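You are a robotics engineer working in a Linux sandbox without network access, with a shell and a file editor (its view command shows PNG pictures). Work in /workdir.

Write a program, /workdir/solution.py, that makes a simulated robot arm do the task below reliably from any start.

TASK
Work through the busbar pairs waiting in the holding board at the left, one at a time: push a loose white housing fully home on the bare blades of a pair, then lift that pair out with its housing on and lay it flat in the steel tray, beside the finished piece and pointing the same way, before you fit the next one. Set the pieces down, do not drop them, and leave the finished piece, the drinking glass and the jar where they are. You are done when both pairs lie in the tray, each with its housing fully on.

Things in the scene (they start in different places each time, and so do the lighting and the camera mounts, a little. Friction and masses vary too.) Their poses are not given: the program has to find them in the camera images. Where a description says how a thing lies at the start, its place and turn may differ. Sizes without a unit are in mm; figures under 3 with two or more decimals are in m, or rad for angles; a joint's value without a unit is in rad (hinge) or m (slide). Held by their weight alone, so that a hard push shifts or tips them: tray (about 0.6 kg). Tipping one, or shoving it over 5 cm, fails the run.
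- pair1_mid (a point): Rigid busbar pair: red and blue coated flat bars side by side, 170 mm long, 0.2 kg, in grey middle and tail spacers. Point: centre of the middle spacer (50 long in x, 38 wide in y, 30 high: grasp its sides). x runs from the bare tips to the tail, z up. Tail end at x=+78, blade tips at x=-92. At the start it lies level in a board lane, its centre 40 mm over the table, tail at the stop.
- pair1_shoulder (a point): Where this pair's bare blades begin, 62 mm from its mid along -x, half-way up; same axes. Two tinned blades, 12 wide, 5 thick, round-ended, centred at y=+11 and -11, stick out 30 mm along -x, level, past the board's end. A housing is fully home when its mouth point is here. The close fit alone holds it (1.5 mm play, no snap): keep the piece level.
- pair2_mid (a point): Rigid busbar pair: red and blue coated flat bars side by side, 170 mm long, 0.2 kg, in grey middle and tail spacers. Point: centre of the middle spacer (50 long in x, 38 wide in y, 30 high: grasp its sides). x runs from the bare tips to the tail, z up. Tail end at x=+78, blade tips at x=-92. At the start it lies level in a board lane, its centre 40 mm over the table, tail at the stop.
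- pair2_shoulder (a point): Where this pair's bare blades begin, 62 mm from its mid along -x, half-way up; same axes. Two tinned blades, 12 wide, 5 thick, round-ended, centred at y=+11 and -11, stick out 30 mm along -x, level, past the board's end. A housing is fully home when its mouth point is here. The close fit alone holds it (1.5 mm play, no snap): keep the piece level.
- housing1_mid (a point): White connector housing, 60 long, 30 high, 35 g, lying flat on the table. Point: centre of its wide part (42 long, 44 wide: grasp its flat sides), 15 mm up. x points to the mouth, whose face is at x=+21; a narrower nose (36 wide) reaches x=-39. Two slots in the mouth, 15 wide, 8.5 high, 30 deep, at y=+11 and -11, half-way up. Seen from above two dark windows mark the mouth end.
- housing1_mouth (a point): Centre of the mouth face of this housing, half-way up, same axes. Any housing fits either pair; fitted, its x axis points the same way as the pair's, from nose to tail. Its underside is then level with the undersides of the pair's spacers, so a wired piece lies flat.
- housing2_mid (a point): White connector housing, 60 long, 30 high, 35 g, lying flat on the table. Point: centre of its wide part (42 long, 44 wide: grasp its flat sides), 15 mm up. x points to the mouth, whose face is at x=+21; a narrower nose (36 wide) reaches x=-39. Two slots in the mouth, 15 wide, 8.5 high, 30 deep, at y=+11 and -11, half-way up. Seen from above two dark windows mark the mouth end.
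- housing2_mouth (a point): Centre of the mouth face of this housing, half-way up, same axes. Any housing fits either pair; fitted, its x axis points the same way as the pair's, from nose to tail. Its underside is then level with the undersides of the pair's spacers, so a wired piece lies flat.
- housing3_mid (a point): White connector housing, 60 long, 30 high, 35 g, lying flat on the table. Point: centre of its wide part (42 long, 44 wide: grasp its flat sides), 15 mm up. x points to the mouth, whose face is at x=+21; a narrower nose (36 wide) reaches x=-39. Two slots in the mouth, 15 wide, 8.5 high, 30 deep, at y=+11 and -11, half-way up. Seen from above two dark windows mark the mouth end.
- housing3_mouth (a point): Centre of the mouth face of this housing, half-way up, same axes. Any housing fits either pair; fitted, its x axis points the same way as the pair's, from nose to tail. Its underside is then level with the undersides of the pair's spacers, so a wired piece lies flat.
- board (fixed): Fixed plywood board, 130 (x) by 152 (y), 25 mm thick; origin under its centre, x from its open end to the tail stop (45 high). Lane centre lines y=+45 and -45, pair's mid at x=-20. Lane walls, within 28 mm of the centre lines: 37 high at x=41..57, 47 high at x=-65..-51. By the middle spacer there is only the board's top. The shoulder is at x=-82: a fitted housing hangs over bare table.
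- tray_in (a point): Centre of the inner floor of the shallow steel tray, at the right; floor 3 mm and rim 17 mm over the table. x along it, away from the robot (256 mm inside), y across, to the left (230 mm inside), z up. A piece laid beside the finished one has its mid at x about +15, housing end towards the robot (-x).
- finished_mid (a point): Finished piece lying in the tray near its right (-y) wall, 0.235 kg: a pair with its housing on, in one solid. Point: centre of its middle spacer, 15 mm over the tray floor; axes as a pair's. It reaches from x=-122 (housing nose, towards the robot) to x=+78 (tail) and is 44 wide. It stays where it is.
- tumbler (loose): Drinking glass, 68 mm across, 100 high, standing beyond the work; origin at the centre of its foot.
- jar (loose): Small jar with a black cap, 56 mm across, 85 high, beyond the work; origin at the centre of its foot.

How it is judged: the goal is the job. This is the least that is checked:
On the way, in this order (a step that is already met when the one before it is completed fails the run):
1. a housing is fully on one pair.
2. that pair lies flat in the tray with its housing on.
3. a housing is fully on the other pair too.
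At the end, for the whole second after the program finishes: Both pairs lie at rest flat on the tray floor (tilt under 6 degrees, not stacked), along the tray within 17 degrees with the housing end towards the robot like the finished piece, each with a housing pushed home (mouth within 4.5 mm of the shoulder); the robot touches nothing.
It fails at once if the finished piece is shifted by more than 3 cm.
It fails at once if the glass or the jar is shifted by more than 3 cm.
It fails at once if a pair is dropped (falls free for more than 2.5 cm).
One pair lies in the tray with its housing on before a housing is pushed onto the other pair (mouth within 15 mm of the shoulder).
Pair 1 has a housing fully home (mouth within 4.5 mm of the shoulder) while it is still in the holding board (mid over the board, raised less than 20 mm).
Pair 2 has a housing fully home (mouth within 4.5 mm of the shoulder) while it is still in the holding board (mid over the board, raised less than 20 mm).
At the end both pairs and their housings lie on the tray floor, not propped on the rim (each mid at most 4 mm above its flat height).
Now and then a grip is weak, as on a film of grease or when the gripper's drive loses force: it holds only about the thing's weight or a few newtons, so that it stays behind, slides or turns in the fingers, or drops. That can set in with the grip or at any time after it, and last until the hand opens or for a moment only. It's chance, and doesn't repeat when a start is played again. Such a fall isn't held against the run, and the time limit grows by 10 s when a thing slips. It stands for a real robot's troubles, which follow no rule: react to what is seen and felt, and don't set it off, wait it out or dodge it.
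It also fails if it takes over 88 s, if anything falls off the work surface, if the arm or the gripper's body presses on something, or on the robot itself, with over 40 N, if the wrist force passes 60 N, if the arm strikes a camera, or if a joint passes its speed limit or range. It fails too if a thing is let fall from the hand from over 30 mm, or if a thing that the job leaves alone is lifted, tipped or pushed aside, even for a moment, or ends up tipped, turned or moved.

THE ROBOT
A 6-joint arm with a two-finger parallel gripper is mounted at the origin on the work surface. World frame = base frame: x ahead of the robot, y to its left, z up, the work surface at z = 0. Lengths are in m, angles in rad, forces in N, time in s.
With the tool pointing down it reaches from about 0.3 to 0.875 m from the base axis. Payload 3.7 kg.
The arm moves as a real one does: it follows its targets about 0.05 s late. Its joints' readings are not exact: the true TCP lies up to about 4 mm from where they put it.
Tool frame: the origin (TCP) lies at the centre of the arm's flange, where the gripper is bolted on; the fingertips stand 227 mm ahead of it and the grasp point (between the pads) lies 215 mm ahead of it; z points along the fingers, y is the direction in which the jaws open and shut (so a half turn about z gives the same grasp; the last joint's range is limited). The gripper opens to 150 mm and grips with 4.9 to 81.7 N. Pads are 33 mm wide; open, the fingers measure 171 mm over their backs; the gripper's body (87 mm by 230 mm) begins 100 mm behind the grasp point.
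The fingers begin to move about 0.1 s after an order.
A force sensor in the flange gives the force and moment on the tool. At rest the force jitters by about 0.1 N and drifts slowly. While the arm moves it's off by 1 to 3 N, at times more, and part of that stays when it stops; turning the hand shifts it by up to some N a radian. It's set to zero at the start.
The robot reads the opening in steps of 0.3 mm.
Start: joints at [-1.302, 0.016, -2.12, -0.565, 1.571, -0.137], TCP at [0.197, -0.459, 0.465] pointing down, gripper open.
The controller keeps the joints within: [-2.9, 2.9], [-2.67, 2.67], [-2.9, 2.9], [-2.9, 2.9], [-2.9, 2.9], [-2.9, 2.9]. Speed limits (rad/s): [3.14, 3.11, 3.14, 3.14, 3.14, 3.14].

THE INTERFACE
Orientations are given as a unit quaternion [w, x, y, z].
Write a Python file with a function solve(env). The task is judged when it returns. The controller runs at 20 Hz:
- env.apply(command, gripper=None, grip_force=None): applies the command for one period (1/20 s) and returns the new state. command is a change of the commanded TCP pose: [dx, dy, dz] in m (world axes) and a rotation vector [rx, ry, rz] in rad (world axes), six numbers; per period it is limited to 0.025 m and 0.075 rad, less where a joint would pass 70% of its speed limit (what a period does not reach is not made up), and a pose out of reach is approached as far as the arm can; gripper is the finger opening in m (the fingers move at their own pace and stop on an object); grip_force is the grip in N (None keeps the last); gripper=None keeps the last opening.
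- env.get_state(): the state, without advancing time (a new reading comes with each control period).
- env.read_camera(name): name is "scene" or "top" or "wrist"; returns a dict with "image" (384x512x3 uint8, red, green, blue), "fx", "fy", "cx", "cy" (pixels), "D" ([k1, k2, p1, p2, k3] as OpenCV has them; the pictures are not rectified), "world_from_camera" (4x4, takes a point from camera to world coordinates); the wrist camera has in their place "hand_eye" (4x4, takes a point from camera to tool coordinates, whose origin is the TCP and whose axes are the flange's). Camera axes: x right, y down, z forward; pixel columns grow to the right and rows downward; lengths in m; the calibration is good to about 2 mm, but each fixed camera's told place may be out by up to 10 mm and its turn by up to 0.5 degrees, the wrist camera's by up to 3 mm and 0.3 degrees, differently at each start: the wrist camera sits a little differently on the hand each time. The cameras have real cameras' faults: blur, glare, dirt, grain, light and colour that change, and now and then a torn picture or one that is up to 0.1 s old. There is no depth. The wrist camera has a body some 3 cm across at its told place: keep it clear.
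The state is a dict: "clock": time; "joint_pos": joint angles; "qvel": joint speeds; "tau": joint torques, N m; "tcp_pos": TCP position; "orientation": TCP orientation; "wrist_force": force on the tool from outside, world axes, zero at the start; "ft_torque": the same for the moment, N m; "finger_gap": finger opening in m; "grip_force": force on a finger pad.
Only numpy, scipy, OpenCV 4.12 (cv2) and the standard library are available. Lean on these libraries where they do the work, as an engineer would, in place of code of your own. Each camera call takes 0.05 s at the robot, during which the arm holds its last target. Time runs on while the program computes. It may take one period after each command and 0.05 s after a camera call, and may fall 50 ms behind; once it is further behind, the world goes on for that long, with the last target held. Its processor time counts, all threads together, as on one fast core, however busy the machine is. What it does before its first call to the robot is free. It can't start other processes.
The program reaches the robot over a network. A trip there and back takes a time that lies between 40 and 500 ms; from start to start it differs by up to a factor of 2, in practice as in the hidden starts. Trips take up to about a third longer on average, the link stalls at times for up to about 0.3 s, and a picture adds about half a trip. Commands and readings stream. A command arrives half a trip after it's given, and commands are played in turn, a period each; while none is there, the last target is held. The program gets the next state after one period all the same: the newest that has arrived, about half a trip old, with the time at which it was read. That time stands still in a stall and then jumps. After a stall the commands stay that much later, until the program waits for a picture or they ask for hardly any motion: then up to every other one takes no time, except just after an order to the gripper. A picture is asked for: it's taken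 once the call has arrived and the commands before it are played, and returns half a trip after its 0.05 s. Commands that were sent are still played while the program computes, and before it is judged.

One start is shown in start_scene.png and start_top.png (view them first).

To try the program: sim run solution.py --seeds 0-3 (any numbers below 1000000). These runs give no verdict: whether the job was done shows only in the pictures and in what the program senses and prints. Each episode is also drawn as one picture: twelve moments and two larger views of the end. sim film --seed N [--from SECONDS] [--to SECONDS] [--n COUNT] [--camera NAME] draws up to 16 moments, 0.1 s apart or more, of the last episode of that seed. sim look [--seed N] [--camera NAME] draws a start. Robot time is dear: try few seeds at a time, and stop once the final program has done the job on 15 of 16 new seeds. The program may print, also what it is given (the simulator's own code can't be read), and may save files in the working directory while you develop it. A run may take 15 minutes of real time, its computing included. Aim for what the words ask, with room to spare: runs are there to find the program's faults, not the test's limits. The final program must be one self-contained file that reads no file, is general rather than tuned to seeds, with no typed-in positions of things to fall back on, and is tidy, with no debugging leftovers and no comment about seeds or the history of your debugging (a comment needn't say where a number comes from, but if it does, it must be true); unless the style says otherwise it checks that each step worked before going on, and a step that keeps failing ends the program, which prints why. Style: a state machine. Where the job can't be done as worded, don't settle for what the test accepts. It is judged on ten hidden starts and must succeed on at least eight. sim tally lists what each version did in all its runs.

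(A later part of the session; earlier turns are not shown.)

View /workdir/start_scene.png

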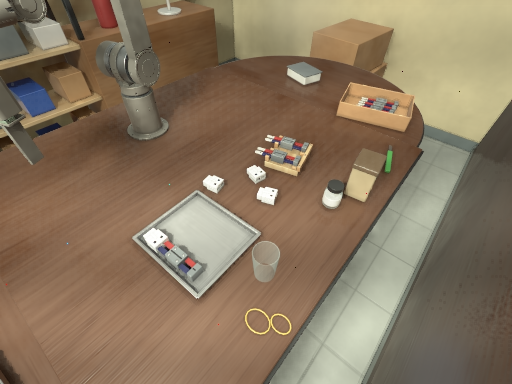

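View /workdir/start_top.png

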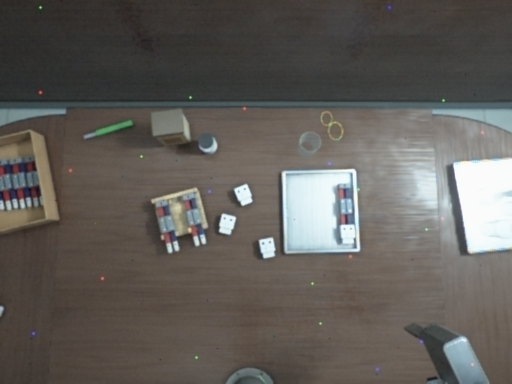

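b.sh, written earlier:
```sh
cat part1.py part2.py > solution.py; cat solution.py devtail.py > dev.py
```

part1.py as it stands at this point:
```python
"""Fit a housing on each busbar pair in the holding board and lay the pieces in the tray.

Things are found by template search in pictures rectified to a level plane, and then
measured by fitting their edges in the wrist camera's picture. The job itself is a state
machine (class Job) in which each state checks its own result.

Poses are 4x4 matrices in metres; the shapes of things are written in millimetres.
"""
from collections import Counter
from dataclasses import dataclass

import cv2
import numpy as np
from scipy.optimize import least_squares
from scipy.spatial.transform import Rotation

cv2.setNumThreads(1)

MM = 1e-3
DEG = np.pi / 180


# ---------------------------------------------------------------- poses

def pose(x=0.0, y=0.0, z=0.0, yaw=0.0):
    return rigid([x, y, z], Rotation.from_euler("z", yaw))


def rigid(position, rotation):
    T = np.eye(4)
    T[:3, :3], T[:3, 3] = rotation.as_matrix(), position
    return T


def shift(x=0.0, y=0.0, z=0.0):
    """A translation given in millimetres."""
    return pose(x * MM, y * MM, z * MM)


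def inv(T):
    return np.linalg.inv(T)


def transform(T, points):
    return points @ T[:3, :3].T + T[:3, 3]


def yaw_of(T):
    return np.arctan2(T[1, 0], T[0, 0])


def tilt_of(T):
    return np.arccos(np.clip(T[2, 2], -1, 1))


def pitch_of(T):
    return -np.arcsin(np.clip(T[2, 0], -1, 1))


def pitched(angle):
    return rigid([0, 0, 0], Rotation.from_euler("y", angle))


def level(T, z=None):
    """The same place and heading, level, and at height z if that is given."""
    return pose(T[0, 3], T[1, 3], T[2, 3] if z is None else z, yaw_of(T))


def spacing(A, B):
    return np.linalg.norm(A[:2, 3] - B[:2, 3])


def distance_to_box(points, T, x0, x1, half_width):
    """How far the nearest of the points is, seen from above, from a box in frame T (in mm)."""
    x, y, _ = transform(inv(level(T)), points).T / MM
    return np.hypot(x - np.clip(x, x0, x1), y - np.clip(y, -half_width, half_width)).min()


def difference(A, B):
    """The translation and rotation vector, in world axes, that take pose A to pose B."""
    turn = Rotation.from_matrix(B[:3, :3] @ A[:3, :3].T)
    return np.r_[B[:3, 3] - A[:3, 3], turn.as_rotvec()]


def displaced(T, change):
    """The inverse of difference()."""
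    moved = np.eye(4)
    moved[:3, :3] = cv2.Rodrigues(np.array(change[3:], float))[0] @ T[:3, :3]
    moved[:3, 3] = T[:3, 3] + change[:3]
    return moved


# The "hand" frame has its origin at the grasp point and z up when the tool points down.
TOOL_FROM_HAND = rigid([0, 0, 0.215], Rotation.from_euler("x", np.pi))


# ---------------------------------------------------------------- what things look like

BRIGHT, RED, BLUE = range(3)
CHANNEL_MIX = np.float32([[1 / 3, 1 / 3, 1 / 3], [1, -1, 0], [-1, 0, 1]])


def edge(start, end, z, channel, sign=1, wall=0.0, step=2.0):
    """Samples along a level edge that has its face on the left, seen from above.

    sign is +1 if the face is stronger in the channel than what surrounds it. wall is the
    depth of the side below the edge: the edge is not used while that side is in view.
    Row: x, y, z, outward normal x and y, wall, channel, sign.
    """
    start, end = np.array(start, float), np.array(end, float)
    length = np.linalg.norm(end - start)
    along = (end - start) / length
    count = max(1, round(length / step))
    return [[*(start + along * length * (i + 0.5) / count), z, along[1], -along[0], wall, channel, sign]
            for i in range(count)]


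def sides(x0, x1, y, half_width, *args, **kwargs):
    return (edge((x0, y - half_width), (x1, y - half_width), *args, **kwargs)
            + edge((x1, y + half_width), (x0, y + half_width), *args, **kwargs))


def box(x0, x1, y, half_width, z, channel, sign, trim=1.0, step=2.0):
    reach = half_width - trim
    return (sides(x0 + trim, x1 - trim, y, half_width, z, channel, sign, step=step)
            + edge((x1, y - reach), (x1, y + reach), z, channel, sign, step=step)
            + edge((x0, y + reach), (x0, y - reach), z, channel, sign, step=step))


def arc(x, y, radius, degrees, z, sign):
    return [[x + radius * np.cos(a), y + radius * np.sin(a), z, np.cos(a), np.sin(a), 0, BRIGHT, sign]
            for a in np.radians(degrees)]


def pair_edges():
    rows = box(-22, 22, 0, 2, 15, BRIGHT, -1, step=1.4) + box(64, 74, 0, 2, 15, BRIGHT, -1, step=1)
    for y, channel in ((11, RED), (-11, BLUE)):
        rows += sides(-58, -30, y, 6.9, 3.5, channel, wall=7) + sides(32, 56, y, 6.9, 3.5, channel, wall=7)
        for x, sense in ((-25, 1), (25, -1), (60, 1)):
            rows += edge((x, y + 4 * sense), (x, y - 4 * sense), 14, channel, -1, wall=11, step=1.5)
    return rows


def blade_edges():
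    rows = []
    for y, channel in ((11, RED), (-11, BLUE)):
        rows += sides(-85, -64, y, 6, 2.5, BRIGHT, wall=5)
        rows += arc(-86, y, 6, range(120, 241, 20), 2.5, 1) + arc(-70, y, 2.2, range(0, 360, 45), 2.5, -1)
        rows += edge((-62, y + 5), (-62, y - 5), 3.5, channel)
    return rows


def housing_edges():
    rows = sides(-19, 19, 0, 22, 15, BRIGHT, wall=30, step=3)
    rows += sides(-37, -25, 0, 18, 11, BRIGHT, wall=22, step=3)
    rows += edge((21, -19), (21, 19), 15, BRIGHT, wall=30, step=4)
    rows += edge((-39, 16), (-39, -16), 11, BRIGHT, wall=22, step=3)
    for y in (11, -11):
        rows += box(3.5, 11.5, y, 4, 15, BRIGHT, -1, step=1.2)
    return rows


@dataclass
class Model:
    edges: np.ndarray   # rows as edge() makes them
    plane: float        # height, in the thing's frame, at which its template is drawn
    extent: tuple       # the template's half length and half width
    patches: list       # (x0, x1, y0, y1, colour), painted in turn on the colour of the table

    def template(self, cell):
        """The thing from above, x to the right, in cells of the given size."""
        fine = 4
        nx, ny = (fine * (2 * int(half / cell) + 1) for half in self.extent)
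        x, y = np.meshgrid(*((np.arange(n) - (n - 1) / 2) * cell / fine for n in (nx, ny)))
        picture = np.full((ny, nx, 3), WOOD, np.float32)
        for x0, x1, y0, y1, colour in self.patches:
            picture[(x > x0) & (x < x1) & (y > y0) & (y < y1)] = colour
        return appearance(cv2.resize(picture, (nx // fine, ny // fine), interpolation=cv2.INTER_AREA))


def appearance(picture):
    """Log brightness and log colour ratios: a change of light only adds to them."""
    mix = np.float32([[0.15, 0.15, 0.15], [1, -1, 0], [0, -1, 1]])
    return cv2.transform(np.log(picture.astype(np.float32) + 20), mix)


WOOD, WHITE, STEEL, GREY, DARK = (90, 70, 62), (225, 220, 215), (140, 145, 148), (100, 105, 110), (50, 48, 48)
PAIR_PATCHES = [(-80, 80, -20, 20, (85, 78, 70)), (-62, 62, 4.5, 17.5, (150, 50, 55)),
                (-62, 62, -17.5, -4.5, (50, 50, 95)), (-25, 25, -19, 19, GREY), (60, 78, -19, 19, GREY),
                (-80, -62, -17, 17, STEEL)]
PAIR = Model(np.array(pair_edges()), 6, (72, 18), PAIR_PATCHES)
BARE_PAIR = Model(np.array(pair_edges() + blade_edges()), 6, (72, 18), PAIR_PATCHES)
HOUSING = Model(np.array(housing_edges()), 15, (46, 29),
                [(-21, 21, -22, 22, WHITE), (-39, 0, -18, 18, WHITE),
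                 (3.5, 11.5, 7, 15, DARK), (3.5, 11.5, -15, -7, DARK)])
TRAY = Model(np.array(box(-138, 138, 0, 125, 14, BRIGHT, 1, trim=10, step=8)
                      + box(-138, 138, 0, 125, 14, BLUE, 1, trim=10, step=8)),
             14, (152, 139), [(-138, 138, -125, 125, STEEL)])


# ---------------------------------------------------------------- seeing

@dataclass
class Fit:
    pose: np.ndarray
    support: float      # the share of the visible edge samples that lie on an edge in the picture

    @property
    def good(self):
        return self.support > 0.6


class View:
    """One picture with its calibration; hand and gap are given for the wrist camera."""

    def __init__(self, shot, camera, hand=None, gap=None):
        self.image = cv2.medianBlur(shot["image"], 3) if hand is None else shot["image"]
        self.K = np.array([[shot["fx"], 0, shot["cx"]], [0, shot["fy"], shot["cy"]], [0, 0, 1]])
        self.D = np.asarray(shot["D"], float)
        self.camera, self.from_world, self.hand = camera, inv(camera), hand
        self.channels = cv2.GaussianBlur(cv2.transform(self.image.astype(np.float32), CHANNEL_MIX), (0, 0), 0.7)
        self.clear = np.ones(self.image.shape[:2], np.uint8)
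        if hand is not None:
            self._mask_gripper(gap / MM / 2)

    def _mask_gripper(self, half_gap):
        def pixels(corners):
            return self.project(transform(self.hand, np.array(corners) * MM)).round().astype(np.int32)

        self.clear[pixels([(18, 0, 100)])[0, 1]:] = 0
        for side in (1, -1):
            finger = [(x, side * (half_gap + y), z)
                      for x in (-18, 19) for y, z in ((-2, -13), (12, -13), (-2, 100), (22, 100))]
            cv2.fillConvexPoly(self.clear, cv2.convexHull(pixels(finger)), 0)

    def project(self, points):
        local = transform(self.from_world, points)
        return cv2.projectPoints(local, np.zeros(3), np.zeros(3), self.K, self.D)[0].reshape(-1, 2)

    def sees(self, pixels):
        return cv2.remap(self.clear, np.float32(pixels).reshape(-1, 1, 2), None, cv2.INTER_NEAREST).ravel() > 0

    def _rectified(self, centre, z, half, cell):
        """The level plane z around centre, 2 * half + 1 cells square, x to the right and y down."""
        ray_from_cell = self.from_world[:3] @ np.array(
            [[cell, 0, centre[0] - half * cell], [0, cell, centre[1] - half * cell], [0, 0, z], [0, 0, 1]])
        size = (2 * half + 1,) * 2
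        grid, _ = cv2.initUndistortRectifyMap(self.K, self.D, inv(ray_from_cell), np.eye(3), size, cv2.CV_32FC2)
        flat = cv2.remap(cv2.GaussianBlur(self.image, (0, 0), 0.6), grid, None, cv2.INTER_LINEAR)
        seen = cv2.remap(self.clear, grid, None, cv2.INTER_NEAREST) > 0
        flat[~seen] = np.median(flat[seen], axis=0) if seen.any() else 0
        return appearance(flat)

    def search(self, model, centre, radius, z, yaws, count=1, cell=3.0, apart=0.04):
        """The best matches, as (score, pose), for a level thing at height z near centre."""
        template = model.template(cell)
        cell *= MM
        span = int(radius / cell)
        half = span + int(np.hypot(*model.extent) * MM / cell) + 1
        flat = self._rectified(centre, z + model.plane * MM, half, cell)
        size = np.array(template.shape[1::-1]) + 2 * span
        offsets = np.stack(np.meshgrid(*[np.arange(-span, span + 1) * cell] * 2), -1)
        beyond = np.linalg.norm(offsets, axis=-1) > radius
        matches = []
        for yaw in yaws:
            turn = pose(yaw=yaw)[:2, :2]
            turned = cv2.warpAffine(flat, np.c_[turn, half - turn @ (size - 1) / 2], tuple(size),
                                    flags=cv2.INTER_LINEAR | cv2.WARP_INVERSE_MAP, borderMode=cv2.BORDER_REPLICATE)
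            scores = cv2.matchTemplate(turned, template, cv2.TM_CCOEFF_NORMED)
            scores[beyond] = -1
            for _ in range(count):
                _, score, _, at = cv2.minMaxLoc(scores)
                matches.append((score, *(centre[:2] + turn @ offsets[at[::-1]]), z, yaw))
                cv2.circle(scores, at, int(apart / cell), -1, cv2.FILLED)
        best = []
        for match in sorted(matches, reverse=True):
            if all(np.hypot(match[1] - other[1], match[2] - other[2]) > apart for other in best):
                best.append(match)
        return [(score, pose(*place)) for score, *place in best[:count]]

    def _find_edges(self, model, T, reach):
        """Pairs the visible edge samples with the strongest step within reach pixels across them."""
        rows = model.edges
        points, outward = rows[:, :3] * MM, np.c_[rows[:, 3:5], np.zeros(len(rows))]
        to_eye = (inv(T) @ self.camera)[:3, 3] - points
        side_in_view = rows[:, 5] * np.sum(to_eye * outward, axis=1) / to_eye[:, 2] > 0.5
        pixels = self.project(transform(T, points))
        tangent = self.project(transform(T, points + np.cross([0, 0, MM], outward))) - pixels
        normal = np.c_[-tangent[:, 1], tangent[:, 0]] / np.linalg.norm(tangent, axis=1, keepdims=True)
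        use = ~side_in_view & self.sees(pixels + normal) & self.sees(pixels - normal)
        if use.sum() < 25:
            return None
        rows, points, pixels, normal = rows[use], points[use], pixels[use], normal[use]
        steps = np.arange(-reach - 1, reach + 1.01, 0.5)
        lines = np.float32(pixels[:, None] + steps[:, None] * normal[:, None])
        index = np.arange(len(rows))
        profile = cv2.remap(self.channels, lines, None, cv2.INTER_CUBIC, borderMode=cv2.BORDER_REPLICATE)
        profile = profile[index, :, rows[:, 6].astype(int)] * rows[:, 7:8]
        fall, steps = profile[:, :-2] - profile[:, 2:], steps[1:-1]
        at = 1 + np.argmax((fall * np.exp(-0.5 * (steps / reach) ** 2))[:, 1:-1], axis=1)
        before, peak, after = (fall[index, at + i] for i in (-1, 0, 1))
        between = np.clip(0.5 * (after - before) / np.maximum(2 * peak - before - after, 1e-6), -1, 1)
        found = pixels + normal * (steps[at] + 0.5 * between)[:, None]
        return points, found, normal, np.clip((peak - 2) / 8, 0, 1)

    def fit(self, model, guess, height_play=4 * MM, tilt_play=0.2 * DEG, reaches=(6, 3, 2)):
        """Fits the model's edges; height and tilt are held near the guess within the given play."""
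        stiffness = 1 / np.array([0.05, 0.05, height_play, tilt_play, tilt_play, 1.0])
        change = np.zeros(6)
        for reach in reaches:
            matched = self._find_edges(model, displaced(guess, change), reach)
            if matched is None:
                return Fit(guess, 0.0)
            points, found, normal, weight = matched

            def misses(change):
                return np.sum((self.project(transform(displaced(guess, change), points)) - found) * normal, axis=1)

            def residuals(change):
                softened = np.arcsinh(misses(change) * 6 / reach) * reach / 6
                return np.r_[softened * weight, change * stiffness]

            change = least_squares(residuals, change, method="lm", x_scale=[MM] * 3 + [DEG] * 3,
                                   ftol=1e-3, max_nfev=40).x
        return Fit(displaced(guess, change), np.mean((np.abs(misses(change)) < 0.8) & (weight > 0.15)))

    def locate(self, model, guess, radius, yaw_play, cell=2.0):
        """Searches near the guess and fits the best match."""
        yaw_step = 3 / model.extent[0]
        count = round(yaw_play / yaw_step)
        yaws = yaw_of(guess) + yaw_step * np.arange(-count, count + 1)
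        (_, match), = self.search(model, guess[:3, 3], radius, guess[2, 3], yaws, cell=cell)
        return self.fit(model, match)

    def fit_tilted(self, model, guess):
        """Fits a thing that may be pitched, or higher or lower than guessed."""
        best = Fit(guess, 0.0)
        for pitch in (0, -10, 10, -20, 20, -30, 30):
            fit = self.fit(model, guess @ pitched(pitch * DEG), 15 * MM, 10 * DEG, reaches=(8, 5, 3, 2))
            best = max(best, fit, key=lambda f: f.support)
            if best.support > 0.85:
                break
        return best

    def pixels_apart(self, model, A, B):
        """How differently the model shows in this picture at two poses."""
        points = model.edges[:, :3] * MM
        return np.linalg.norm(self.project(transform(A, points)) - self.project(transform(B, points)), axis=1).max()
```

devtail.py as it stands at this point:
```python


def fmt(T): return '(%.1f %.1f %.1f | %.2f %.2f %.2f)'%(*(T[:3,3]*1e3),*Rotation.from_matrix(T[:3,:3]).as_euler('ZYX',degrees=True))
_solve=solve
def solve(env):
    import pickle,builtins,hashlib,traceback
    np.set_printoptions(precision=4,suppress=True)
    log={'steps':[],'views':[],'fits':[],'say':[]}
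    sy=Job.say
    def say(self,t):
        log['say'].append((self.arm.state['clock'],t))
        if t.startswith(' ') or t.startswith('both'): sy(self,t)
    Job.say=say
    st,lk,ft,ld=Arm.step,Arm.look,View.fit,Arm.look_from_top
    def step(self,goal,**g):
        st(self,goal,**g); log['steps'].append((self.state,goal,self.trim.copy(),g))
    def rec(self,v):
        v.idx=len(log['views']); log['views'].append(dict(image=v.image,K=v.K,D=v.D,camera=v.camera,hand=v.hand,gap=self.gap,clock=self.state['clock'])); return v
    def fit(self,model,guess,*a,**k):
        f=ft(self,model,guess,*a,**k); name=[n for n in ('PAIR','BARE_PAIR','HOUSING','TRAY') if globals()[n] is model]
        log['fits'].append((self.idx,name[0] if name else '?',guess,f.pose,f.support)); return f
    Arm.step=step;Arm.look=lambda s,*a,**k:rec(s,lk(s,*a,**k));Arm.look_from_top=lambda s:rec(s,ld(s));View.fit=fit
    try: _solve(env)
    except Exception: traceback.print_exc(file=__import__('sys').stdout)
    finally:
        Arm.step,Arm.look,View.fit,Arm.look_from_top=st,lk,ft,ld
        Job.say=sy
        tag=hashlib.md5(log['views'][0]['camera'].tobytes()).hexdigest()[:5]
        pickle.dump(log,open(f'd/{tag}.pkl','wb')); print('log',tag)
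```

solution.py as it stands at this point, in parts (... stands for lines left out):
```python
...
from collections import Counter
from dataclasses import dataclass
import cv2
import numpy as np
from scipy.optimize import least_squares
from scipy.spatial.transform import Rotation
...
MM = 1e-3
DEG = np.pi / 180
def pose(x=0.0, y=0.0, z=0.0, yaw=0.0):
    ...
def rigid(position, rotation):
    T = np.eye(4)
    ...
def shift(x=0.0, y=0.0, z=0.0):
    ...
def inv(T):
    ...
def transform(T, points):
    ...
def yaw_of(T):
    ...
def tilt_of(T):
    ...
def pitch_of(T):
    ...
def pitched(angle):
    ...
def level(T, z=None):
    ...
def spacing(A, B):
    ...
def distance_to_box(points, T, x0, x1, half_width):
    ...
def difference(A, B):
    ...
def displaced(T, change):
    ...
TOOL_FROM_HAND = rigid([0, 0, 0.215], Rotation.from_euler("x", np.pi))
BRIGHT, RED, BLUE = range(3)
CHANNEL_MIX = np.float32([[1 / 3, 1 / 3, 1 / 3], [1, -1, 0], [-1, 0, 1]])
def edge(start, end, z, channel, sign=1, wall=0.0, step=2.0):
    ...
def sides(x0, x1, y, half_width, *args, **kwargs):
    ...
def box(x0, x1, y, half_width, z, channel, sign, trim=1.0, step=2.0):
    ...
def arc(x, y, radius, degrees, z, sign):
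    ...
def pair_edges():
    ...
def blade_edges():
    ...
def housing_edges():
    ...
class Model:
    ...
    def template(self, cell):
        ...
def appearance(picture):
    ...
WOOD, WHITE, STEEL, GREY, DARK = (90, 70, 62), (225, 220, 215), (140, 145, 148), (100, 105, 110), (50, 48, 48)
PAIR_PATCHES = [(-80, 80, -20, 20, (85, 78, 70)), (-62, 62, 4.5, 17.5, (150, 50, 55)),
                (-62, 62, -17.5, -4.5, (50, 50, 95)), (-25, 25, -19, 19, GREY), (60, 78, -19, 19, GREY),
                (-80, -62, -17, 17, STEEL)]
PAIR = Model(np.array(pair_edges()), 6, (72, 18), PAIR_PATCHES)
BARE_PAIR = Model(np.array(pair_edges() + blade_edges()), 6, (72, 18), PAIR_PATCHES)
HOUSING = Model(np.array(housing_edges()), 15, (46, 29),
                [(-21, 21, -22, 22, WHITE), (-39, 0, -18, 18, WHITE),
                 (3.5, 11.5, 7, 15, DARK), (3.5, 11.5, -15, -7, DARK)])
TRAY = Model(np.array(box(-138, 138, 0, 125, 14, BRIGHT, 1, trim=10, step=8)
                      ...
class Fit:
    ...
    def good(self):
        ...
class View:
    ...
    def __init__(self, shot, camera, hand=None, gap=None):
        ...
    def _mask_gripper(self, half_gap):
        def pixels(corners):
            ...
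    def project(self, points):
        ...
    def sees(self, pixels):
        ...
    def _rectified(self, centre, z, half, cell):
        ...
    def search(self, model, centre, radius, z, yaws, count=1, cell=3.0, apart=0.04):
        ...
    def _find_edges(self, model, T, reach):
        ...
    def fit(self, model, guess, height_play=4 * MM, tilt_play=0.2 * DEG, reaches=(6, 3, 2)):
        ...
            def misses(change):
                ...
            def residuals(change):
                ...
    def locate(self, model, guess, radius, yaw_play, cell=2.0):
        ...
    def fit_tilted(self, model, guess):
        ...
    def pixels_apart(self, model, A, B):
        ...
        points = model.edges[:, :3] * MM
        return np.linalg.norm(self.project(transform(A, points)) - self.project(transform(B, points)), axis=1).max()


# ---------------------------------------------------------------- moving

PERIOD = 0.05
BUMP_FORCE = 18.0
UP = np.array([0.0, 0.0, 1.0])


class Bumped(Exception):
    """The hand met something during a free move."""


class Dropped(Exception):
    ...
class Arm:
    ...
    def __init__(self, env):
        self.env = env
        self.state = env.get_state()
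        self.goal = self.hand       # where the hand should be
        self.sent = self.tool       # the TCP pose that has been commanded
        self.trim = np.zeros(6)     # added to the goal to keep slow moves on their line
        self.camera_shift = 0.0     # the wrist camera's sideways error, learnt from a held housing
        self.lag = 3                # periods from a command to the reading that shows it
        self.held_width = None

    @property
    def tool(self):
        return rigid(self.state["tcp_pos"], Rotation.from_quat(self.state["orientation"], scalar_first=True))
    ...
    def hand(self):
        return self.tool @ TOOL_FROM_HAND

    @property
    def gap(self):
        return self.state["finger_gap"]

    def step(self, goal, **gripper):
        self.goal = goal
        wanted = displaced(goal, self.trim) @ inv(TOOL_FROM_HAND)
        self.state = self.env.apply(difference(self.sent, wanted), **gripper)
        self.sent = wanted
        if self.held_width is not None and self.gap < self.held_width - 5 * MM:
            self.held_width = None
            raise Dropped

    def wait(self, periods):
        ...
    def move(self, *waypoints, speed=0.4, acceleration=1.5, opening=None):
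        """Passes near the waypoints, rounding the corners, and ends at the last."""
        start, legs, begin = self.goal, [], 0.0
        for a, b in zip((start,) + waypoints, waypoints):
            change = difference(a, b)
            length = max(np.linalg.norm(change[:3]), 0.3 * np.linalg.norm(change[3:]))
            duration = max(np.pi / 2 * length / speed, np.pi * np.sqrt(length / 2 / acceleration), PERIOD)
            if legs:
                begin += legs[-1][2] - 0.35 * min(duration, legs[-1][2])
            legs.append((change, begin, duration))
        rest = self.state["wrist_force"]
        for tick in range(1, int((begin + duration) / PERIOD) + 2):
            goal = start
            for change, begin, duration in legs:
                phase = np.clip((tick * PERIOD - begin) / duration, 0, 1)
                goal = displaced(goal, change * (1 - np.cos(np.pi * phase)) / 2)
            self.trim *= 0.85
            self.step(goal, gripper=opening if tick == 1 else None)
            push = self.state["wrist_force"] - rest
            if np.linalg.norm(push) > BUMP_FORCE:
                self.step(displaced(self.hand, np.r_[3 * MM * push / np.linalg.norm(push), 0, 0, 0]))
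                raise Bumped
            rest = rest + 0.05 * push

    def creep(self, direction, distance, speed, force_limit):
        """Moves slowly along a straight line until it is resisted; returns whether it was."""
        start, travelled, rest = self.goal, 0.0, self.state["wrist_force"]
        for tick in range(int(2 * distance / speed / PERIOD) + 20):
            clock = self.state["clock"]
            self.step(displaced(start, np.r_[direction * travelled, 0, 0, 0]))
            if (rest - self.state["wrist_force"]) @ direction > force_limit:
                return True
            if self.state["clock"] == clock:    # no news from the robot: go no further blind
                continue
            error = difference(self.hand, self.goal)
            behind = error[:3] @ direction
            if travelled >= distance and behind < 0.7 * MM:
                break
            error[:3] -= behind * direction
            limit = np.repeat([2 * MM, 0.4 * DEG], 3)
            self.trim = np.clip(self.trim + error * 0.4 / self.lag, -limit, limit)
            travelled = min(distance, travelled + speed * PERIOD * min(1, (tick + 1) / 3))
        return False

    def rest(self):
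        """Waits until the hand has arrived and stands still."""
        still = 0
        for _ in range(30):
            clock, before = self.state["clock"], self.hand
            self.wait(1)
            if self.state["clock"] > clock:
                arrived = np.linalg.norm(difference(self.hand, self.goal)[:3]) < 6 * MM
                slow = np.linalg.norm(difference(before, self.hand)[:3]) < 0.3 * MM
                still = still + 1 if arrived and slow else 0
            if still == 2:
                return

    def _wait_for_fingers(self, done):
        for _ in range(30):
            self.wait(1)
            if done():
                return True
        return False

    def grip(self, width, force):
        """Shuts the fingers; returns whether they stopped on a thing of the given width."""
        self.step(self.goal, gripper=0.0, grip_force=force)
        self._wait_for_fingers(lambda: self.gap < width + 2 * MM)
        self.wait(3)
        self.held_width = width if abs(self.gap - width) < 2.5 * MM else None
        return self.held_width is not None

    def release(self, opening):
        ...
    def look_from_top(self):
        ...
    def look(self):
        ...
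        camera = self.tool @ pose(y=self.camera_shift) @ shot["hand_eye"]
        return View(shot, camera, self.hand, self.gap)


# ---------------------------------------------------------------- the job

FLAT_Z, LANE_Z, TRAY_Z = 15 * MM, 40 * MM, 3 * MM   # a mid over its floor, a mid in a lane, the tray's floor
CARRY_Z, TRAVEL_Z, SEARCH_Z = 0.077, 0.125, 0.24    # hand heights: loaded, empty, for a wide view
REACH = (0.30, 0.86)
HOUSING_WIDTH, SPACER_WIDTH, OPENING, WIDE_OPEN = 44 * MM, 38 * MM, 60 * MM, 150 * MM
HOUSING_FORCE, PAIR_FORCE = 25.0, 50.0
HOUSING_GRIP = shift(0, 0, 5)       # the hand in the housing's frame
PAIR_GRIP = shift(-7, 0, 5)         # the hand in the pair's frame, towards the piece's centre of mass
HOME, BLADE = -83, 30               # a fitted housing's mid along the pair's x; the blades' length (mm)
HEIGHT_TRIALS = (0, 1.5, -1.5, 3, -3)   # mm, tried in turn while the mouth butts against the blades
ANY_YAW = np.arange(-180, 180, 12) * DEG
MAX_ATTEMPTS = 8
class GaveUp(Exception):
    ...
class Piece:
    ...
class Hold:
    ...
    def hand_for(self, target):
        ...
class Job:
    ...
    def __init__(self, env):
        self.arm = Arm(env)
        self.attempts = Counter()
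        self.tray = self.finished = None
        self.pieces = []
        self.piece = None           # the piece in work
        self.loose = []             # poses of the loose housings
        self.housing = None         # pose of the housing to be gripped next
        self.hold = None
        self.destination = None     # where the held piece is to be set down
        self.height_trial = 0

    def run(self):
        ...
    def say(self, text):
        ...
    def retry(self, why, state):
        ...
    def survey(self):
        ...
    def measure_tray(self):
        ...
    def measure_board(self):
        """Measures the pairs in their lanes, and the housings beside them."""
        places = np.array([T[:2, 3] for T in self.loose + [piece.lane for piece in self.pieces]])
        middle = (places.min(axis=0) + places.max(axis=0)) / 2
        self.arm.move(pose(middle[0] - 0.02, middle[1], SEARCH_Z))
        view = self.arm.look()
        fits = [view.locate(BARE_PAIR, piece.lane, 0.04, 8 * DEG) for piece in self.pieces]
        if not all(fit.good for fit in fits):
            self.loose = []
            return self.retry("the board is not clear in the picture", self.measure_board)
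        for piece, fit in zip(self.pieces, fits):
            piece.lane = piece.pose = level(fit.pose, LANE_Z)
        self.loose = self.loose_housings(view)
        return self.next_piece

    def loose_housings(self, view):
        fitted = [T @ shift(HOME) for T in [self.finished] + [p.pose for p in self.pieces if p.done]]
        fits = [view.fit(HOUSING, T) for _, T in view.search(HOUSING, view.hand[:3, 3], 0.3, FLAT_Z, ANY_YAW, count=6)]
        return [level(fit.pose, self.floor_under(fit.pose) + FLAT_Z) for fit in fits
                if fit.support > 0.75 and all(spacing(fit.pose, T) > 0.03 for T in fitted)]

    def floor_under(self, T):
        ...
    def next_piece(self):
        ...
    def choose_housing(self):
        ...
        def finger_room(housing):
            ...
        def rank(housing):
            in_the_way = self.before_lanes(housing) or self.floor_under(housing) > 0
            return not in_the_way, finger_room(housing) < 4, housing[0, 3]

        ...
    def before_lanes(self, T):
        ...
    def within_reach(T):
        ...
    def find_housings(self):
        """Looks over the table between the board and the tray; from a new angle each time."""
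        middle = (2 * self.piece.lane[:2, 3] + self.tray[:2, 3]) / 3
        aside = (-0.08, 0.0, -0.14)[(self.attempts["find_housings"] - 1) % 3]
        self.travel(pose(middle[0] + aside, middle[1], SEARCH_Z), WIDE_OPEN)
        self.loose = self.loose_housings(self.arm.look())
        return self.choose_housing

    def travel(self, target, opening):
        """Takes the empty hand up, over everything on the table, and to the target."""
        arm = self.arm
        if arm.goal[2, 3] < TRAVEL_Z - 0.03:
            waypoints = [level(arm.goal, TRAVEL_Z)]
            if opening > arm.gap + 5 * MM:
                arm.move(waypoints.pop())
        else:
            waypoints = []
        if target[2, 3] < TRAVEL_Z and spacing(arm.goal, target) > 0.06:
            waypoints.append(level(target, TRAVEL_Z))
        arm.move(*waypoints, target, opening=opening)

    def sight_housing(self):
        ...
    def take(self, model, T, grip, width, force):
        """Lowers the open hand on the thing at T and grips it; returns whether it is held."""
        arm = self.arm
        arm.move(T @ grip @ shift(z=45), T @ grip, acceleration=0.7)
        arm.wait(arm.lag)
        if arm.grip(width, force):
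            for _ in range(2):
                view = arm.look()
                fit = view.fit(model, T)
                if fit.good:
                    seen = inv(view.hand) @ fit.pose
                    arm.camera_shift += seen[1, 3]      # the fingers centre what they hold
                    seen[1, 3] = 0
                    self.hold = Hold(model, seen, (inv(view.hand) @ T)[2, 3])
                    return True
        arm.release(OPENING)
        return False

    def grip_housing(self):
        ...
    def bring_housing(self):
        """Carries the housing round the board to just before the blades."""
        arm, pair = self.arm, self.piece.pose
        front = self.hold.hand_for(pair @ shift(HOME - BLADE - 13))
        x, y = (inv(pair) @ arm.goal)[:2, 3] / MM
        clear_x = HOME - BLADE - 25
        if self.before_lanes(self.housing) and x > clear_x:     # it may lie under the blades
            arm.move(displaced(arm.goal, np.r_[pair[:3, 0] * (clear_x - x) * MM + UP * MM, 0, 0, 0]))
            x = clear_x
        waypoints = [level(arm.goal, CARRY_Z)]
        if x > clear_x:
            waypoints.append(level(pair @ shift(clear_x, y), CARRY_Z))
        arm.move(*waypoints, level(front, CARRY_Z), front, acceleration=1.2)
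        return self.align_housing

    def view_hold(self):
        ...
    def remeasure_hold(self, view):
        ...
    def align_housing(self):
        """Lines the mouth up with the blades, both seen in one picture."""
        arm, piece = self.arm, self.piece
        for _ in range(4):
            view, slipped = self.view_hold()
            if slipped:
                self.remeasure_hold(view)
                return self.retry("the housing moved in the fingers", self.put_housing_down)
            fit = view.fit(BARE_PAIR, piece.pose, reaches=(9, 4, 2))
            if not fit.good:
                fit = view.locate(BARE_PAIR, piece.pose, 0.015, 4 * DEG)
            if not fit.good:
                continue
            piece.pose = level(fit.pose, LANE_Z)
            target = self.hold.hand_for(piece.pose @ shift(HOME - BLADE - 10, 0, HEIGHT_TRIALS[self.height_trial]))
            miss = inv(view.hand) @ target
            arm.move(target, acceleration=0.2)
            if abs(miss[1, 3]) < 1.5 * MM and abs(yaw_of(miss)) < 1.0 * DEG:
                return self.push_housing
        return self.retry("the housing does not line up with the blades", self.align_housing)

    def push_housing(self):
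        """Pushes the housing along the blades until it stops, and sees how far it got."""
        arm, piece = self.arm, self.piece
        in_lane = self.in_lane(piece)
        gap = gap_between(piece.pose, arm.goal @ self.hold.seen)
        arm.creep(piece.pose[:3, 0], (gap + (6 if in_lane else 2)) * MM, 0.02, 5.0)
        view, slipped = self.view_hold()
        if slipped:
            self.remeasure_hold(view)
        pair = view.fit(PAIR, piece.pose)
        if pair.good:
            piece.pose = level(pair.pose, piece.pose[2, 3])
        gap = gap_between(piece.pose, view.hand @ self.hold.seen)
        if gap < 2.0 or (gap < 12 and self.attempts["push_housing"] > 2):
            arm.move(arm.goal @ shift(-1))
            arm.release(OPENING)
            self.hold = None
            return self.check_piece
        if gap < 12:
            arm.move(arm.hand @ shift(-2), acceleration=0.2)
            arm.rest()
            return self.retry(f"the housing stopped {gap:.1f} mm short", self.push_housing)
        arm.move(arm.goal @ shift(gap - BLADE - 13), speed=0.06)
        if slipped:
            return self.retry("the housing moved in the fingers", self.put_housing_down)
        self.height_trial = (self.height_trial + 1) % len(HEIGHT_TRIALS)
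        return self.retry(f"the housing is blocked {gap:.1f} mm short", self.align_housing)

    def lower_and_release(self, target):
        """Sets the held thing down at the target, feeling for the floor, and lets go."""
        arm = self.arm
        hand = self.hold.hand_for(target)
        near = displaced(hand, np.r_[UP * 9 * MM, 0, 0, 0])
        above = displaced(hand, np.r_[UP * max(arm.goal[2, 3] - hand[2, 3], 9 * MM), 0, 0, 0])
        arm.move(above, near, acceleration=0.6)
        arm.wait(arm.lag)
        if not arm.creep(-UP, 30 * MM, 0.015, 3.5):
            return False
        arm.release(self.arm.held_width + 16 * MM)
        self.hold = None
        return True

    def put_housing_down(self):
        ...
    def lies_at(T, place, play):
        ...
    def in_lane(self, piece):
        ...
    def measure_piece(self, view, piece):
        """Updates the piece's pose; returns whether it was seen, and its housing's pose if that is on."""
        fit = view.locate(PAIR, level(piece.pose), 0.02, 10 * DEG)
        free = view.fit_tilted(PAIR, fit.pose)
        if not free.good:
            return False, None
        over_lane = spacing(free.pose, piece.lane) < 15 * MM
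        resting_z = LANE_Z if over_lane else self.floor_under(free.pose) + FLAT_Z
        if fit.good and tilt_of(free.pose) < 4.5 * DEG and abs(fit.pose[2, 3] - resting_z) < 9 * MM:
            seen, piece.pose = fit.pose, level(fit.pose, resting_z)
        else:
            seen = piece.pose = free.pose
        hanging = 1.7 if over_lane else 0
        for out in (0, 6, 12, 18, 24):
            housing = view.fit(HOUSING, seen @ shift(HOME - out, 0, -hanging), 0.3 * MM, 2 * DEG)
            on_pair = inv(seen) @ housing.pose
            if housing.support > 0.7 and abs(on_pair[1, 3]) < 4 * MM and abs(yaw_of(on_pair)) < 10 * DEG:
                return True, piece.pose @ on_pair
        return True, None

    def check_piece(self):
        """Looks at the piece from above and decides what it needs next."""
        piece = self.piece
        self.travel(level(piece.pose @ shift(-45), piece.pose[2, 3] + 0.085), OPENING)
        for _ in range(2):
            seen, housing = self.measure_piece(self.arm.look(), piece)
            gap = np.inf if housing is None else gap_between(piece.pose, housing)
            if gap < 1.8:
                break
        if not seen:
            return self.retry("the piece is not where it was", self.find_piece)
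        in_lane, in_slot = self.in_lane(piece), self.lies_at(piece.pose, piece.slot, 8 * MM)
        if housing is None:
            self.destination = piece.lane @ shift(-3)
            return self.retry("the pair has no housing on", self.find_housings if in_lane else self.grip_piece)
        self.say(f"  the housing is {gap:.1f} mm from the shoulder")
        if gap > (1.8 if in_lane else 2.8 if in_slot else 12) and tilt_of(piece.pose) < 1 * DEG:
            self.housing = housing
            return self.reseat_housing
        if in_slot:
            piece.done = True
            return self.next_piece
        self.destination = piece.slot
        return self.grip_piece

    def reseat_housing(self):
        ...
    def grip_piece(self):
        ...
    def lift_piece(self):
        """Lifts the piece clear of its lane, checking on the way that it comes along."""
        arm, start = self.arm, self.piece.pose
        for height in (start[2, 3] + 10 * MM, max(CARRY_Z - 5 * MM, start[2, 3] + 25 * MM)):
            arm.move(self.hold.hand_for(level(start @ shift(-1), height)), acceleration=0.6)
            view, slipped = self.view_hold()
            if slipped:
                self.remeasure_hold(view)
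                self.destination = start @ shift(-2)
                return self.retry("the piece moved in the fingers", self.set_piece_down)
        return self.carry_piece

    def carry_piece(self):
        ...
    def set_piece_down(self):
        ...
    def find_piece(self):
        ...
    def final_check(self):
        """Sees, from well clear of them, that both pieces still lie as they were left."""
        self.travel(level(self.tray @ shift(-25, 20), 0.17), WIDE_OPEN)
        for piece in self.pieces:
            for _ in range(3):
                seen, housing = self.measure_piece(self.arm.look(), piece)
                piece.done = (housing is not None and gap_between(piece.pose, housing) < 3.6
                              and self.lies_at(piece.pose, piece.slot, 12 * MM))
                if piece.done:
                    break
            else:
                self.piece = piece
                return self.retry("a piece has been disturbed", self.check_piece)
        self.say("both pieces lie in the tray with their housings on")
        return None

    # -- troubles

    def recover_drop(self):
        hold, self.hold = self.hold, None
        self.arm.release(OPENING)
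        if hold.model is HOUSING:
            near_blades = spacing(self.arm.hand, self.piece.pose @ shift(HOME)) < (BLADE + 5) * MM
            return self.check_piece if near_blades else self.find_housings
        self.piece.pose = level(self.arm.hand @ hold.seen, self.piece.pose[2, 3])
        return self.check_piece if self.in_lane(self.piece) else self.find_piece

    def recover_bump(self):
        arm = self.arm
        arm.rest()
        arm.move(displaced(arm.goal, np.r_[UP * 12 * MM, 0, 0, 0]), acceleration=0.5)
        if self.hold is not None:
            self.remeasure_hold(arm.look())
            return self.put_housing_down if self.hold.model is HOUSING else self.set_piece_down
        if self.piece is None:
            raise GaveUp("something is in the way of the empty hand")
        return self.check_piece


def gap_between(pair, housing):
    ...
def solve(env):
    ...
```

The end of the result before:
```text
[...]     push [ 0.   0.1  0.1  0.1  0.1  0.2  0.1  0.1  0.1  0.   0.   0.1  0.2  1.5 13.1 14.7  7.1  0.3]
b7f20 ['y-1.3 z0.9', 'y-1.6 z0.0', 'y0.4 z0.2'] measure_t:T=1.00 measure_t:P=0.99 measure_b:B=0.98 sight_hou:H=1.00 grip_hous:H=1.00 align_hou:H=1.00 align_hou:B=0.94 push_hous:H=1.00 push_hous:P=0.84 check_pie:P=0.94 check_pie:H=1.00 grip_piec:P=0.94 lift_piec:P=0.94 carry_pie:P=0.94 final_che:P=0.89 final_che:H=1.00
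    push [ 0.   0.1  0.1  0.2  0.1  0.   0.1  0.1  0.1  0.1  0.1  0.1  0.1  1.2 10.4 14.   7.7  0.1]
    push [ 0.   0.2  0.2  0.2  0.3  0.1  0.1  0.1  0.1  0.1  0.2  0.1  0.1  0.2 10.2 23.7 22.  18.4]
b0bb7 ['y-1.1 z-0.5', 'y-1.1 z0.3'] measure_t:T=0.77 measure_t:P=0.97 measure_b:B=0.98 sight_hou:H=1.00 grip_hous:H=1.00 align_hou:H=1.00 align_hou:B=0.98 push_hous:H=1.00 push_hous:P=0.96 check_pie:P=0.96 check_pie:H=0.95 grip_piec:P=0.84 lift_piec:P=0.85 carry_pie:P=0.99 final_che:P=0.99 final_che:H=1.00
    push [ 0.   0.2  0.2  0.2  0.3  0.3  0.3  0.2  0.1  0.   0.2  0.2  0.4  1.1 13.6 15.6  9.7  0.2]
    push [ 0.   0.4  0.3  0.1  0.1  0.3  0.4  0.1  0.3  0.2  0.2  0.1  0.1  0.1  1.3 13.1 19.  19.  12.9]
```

```bash
cd /workdir; python3 - <<'E'
def sub(s,a,b):
    assert s.count(a)==1,(s.count(a),a)
    return s.replace(a,b)
s=open('part1.py').read()
s=sub(s,'''def housing_edges():''','''def window_edges():
    return [row for y in (11, -11) for row in box(3.5, 11.5, y, 4, 15, BRIGHT, -1, step=1.2)]


def housing_edges():''')
s=sub(s,'''    for y in (11, -11):
        rows += box(3.5, 11.5, y, 4, 15, BRIGHT, -1, step=1.2)
    return rows''','''    return rows + window_edges()''')
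s=sub(s,'''    edges: np.ndarray   # rows as edge() makes them
    plane: float        # height, in the thing's frame, at which its template is drawn
    extent: tuple       # the template's half length and half width
    patches: list       #''','''    edges: np.ndarray       # rows as edge() makes them
    plane: float = 0.0      # height, in the thing's frame, at which its template is drawn
    extent: tuple = ()      # the template's half length and half width
    patches: list = None    #''')
s=sub(s,"TRAY = Model(","WINDOWS = Model(np.array(window_edges()))     # all that shows of a housing against a glaring tray\nTRAY = Model(")
s=sub(s,"(0, -10, 10, -20, 20, -30, 30)","(0, -10, 10, -20, 20, -30, 30, -40, 40)")
open('part1.py','w').write(s)

s=open('part2.py').read()
s=sub(s,'''    def creep(self, direction, distance, speed, force_limit):
        """Moves slowly along a straight line until it is resisted; returns whether it was."""
        start, travelled, rest = self.goal, 0.0, self.state["wrist_force"]
        for tick in range(int(2 * distance / speed / PERIOD) + 20):
''','''    def creep(self, direction, expected, beyond, force_limit):
        """Moves along a straight line until it is resisted, slowest where that is expected.

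        Returns whether it was resisted before it had gone the given way beyond that.
        """
        start, travelled, distance, forces = self.goal, 0.0, expected + beyond, []
        for _ in range(3):
            self.wait(1)
            forces.append(self.state["wrist_force"])
        rest = np.mean(forces, axis=0)
        for tick in range(int(2 * distance / TOUCH_SPEED / PERIOD) + 20):
''')
s=sub(s,"            travelled = min(distance, travelled + speed","            speed = CREEP_SPEED if travelled < expected - 2 * MM else TOUCH_SPEED\n            travelled = min(distance, travelled + speed")
s=sub(s,"BUMP_FORCE = 18.0\n","BUMP_FORCE = 18.0\nCREEP_SPEED, TOUCH_SPEED = 0.02, 0.008\n")
s=sub(s,"        self.held_width = None\n\n    @property\n    def tool","        self.held_width = None\n        self.grip_ordered = 0.0\n\n    @property\n    def tool")
s=sub(s,'''    def step(self, goal, **gripper):''','''    @property
    def grip_is_weak(self):
        return self.state["grip_force"] < 0.5 * self.grip_ordered

    def step(self, goal, **gripper):''')
s=sub(s,"        self.step(self.goal, gripper=0.0, grip_force=force)","        self.grip_ordered = force\n        self.step(self.goal, gripper=0.0, grip_force=force)")
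s=sub(s,'''        for _ in range(30):
            self.wait(1)
            if done():
                return True
        return False
''','''        for _ in range(30):
            self.wait(1)
            if done():
                return
''')
s=sub(s,'''CARRY_Z, TRAVEL_Z, SEARCH_Z = 0.077, 0.125, 0.24    # hand heights: loaded, empty, for a wide view
''','''HOUSING_CARRY_Z, PIECE_CARRY_Z = 0.063, 0.072       # a carried mid: just over loose housings, over lane walls
TRAVEL_Z, SEARCH_Z = 0.125, 0.24                    # the empty hand: over the glass, and for a wide view
''')
s=sub(s,'''        self.loose = self.loose_housings(view)
        return self.next_piece

    def loose_housings(self, view):
''','''        self.loose = []
        self.note_housings(view)
        return self.next_piece

    def note_housings(self, view):
        """Adds the loose housings that lie flat in this picture to those known."""
''')
s=sub(s,'''        return [level(fit.pose, self.floor_under(fit.pose) + FLAT_Z) for fit in fits
                if fit.support > 0.75 and all(spacing(fit.pose, T) > 0.03 for T in fitted)]
''','''        for fit in fits:
            flat_z = self.floor_under(fit.pose) + FLAT_Z
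            if (fit.support > 0.75 and abs(fit.pose[2, 3] - flat_z) < 12 * MM
                    and all(spacing(fit.pose, T) > 0.03 for T in fitted)):
                self.loose = [T for T in self.loose if spacing(T, fit.pose) > 0.035] + [level(fit.pose, flat_z)]
''')
s=sub(s,"        self.loose = self.loose_housings(self.arm.look())","        self.note_housings(self.arm.look())")
s=sub(s,"            return not in_the_way, finger_room(housing) < 4, housing[0, 3]","            room = finger_room(housing)\n            return room == 0, not in_the_way, room < 4, housing[0, 3]")
s=sub(s,"            if opening > arm.gap + 5 * MM:","            if opening > arm.gap + 15 * MM:")
s=sub(s,'''        if arm.grip(width, force):
            for _ in range(2):
                view = arm.look()
                fit = view.fit(model, T)
                if fit.good:
                    seen = inv(view.hand) @ fit.pose
                    arm.camera_shift += seen[1, 3]      # the fingers centre what they hold
                    seen[1, 3] = 0
                    self.hold = Hold(model, seen, (inv(view.hand) @ T)[2, 3])
                    return True
        arm.release(OPENING)
        return False
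''','''        for _ in range(3):
            if not arm.grip(width, force):
                break
            view = arm.look()
            fit = view.fit(model, T, reaches=(9, 4, 2))
            if fit.good and not arm.grip_is_weak:
                seen = inv(view.hand) @ fit.pose
                arm.camera_shift += seen[1, 3]      # the fingers centre what they hold
                seen[1, 3] = 0
                self.hold = Hold(model, seen, (inv(view.hand) @ T)[2, 3])
                return True
            self.say("  the grip is weak" if fit.good else "  the gripped thing is not clear in the picture")
            arm.release(OPENING)
        arm.release(OPENING)
        return False
''')
s=sub(s,'''        if self.before_lanes(self.housing) and x > clear_x:     # it may lie under the blades
            arm.move(displaced(arm.goal, np.r_[pair[:3, 0] * (clear_x - x) * MM + UP * MM, 0, 0, 0]))
            x = clear_x
        waypoints = [level(arm.goal, CARRY_Z)]
        if x > clear_x:
            waypoints.append(level(pair @ shift(clear_x, y), CARRY_Z))
        arm.move(*waypoints, level(front, CARRY_Z), front, acceleration=1.2)
''','''        corners = transform(self.housing, MM * np.array([(a, b, 0) for a in (-39, 21) for b in (-22, 0, 22)]))
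        if any(distance_to_box(corners, p.pose, -92, -45, 17) < 4 for p in self.pieces if not p.done):
            # Under the blades: draw it out before lifting it.
            arm.move(offset(arm.goal, UP * 2 * MM), offset(arm.goal, (pair[:3, 0] * (clear_x - x) + UP * 2) * MM))
            x = clear_x
        z = HOUSING_CARRY_Z - self.hold.height
        waypoints = [level(arm.goal, z)]
        if x > clear_x:
            waypoints.append(level(pair @ shift(clear_x, y), z))
        arm.move(*waypoints, level(front, z), front, acceleration=1.2)
''')
s=sub(s,"(gap + (6 if in_lane else 2)) * MM, 0.02, 5.0)","gap * MM, (6 if in_lane else 2) * MM, 5.0)")
s=sub(s,'''            piece.pose = level(pair.pose, piece.pose[2, 3])
''','''            piece.pose = level(pair.pose, piece.pose[2, 3])
            if in_lane:
                piece.lane = piece.pose
''')
s=sub(s,'''        near = displaced(hand, np.r_[UP * 9 * MM, 0, 0, 0])
        above = displaced(hand, np.r_[UP * max(arm.goal[2, 3] - hand[2, 3], 9 * MM), 0, 0, 0])
        arm.move(above, near, acceleration=0.6)
        arm.wait(arm.lag)
        if not arm.creep(-UP, 30 * MM, 0.015, 3.5):
            return False
        arm.release(self.arm.held_width + 16 * MM)
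''','''        above = offset(hand, UP * max(arm.goal[2, 3] - hand[2, 3], 9 * MM))
        arm.move(above, offset(hand, UP * 9 * MM), acceleration=0.6)
        arm.wait(arm.lag)
        if not arm.creep(-UP, 8 * MM, 20 * MM, 3.2):
            return False
        arm.release(arm.held_width + 16 * MM)
''')
s=sub(s,'''        for out in (0, 6, 12, 18, 24):
            housing = view.fit(HOUSING, seen @ shift(HOME - out, 0, -hanging), 0.3 * MM, 2 * DEG)
            on_pair = inv(seen) @ housing.pose
            if housing.support > 0.7 and abs(on_pair[1, 3]) < 4 * MM and abs(yaw_of(on_pair)) < 10 * DEG:
                return True, piece.pose @ on_pair
''','''        for model, out in product((HOUSING, WINDOWS), (0, 6, 12, 18, 24)):
            housing = view.fit(model, seen @ shift(HOME - out, 0, -hanging), 0.3 * MM, 2 * DEG)
            on_pair = inv(seen) @ housing.pose
            if housing.support > 0.8 and abs(on_pair[1, 3]) < 4 * MM and abs(yaw_of(on_pair)) < 10 * DEG:
                return True, piece.pose @ on_pair
''')
s=sub(s,'''        self.travel(level(piece.pose @ shift(-45), piece.pose[2, 3] + 0.085), OPENING)
        for _ in range(2):
            seen, housing = self.measure_piece(self.arm.look(), piece)
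            gap = np.inf if housing is None else gap_between(piece.pose, housing)
            if gap < 1.8:
                break
''','''        for along, over in ((-45, 0.085), (-75, 0.1)):      # a second viewpoint before acting on bad news
            self.travel(level(piece.pose @ shift(along), piece.pose[2, 3] + over), OPENING)
            view = self.arm.look()
            seen, housing = self.measure_piece(view, piece)
            gap = np.inf if housing is None else gap_between(piece.pose, housing)
            if gap < (1.8 if self.in_lane(piece) else 2.8):
                break
''')
s=sub(s,'''            return self.retry("the pair has no housing on", self.find_housings if''','''            self.note_housings(view)
            return self.retry("the pair has no housing on", self.choose_housing if''')
s=sub(s,"max(CARRY_Z - 5 * MM,","max(PIECE_CARRY_Z,")
s=sub(s,'''            if slipped:
                self.remeasure_hold(view)
                self.destination = start @ shift(-2)
                return self.retry("the piece moved in the fingers", self.set_piece_down)''','''            if slipped or arm.grip_is_weak:
                self.remeasure_hold(view)
                self.destination = start @ shift(-2)
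                return self.retry("the piece is not held firmly", self.set_piece_down)''')
s=sub(s,"displaced(self.hand, np.r_[3 * MM * push / np.linalg.norm(push), 0, 0, 0])","offset(self.hand, 3 * MM * push / np.linalg.norm(push))")
s=sub(s,"displaced(start, np.r_[direction * travelled, 0, 0, 0])","offset(start, direction * travelled)")
s=sub(s,"displaced(arm.goal, np.r_[UP * 12 * MM, 0, 0, 0])","offset(arm.goal, UP * 12 * MM)")
s=sub(s,'''        hold, self.hold = self.hold, None
        self.arm.release(OPENING)
        if hold.model is HOUSING:
''','''        hold, self.hold = self.hold, None
        self.arm.release(OPENING)
        if hold is None:
            return self.check_piece
        if hold.model is HOUSING:
''')
open('part2.py','w').write(s)
s=open('part1.py').read()
s=sub(s,'''# The "hand" frame''','''def offset(T, translation):
    """T moved by a translation in world axes."""
    return pose(*translation) @ T


# The "hand" frame''')
s=sub(s,"from dataclasses import dataclass\n","from dataclasses import dataclass\nfrom itertools import product\n")
open('part1.py','w').write(s)
E
sed -i "s/'HOUSING','TRAY'/'HOUSING','TRAY','WINDOWS'/" devtail.py; sh b.sh; sim run dev.py --seeds 6-11
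```

```text
seed 6: ran (52.64 s, 0.89 s of it while the program computed)
  peaks (forces smoothed over 0.04 s; joint_speed as a share of its limit): {'wrist_N': 12.39, 'joint_speed': 0.54}
  printed:
     16.6 s    the housing is 0.4 mm from the shoulder
     27.2 s    the housing is 0.6 mm from the shoulder
     38.4 s    the housing is 0.3 mm from the shoulder
     40.2 s    the grip is weak
     50.0 s    the housing is 0.5 mm from the shoulder
     51.2 s  both pieces lie in the tray with their housings on
    log c5049
seed 7: ran (51.37 s, 0.92 s of it while the program computed)
  peaks (forces smoothed over 0.04 s; joint_speed as a share of its limit): {'wrist_N': 13.91, 'joint_speed': 0.35}
  printed:
     15.7 s    the housing is 0.0 mm from the shoulder
     26.3 s    the housing is 0.7 mm from the shoulder
     37.7 s    the housing is 0.3 mm from the shoulder
     48.7 s    the housing is 0.7 mm from the shoulder
     50.0 s  both pieces lie in the tray with their housings on
    log 79fa1
seed 8: ran (50.28 s, 0.88 s of it while the program computed)
  peaks (forces smoothed over 0.04 s; joint_speed as a share of its limit): {'wrist_N': 14.08, 'joint_speed': 0.32}
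  printed:
     15.5 s    the housing is 0.5 mm from the shoulder
     25.8 s    the housing is 1.4 mm from the shoulder
     37.3 s    the housing is 0.3 mm from the shoulder
     47.5 s    the housing is 1.4 mm from the shoulder
     48.9 s  both pieces lie in the tray with their housings on
    log 5b0bb
seed 9: ran (51.84 s, 0.93 s of it while the program computed)
  peaks (forces smoothed over 0.04 s; joint_speed as a share of its limit): {'wrist_N': 10.02, 'joint_speed': 0.47}
  printed:
     16.0 s    the housing is 0.1 mm from the shoulder
     26.4 s    the housing is 0.6 mm from the shoulder
     38.5 s    the housing is 0.2 mm from the shoulder
     49.0 s    the housing is 0.5 mm from the shoulder
     50.4 s  both pieces lie in the tray with their housings on
    log 8940a
seed 10: ran (52.54 s, 0.84 s of it while the program computed)
  peaks (forces smoothed over 0.04 s; joint_speed as a share of its limit): {'wrist_N': 12.79, 'joint_speed': 0.44}
  printed:
     16.2 s    the housing is -0.1 mm from the shoulder
     27.2 s    the housing is 0.9 mm from the shoulder
     39.0 s    the housing is -0.2 mm from the shoulder
     49.8 s    the housing is 0.7 mm from the shoulder
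     51.1 s  both pieces lie in the tray with their housings on
    log 2ed67
seed 11: ran (52.73 s, 0.88 s of it while the program computed)
  peaks (forces smoothed over 0.04 s; joint_speed as a share of its limit): {'wrist_N': 10.96, 'joint_speed': 0.41}
  printed:
     16.1 s    the housing is 0.3 mm from the shoulder
     26.9 s    the housing is 0.9 mm from the shoulder
     39.0 s    the housing is 0.2 mm from the shoulder
     50.0 s    the housing is 0.8 mm from the shoulder
     51.3 s  both pieces lie in the tray with their housings on
    log 86f6d
seed 6 drawn, picture: /workdir/pics/film_13_6.png
seed 7 drawn, picture: /workdir/pics/film_13_7.png
seed 8 drawn, picture: /workdir/pics/film_13_8.png
seed 9 drawn, picture: /workdir/pics/film_13_9.png
seed 10 drawn, picture: /workdir/pics/film_13_10.png
seed 11 drawn, picture: /workdir/pics/film_13_11.png
6 run
```

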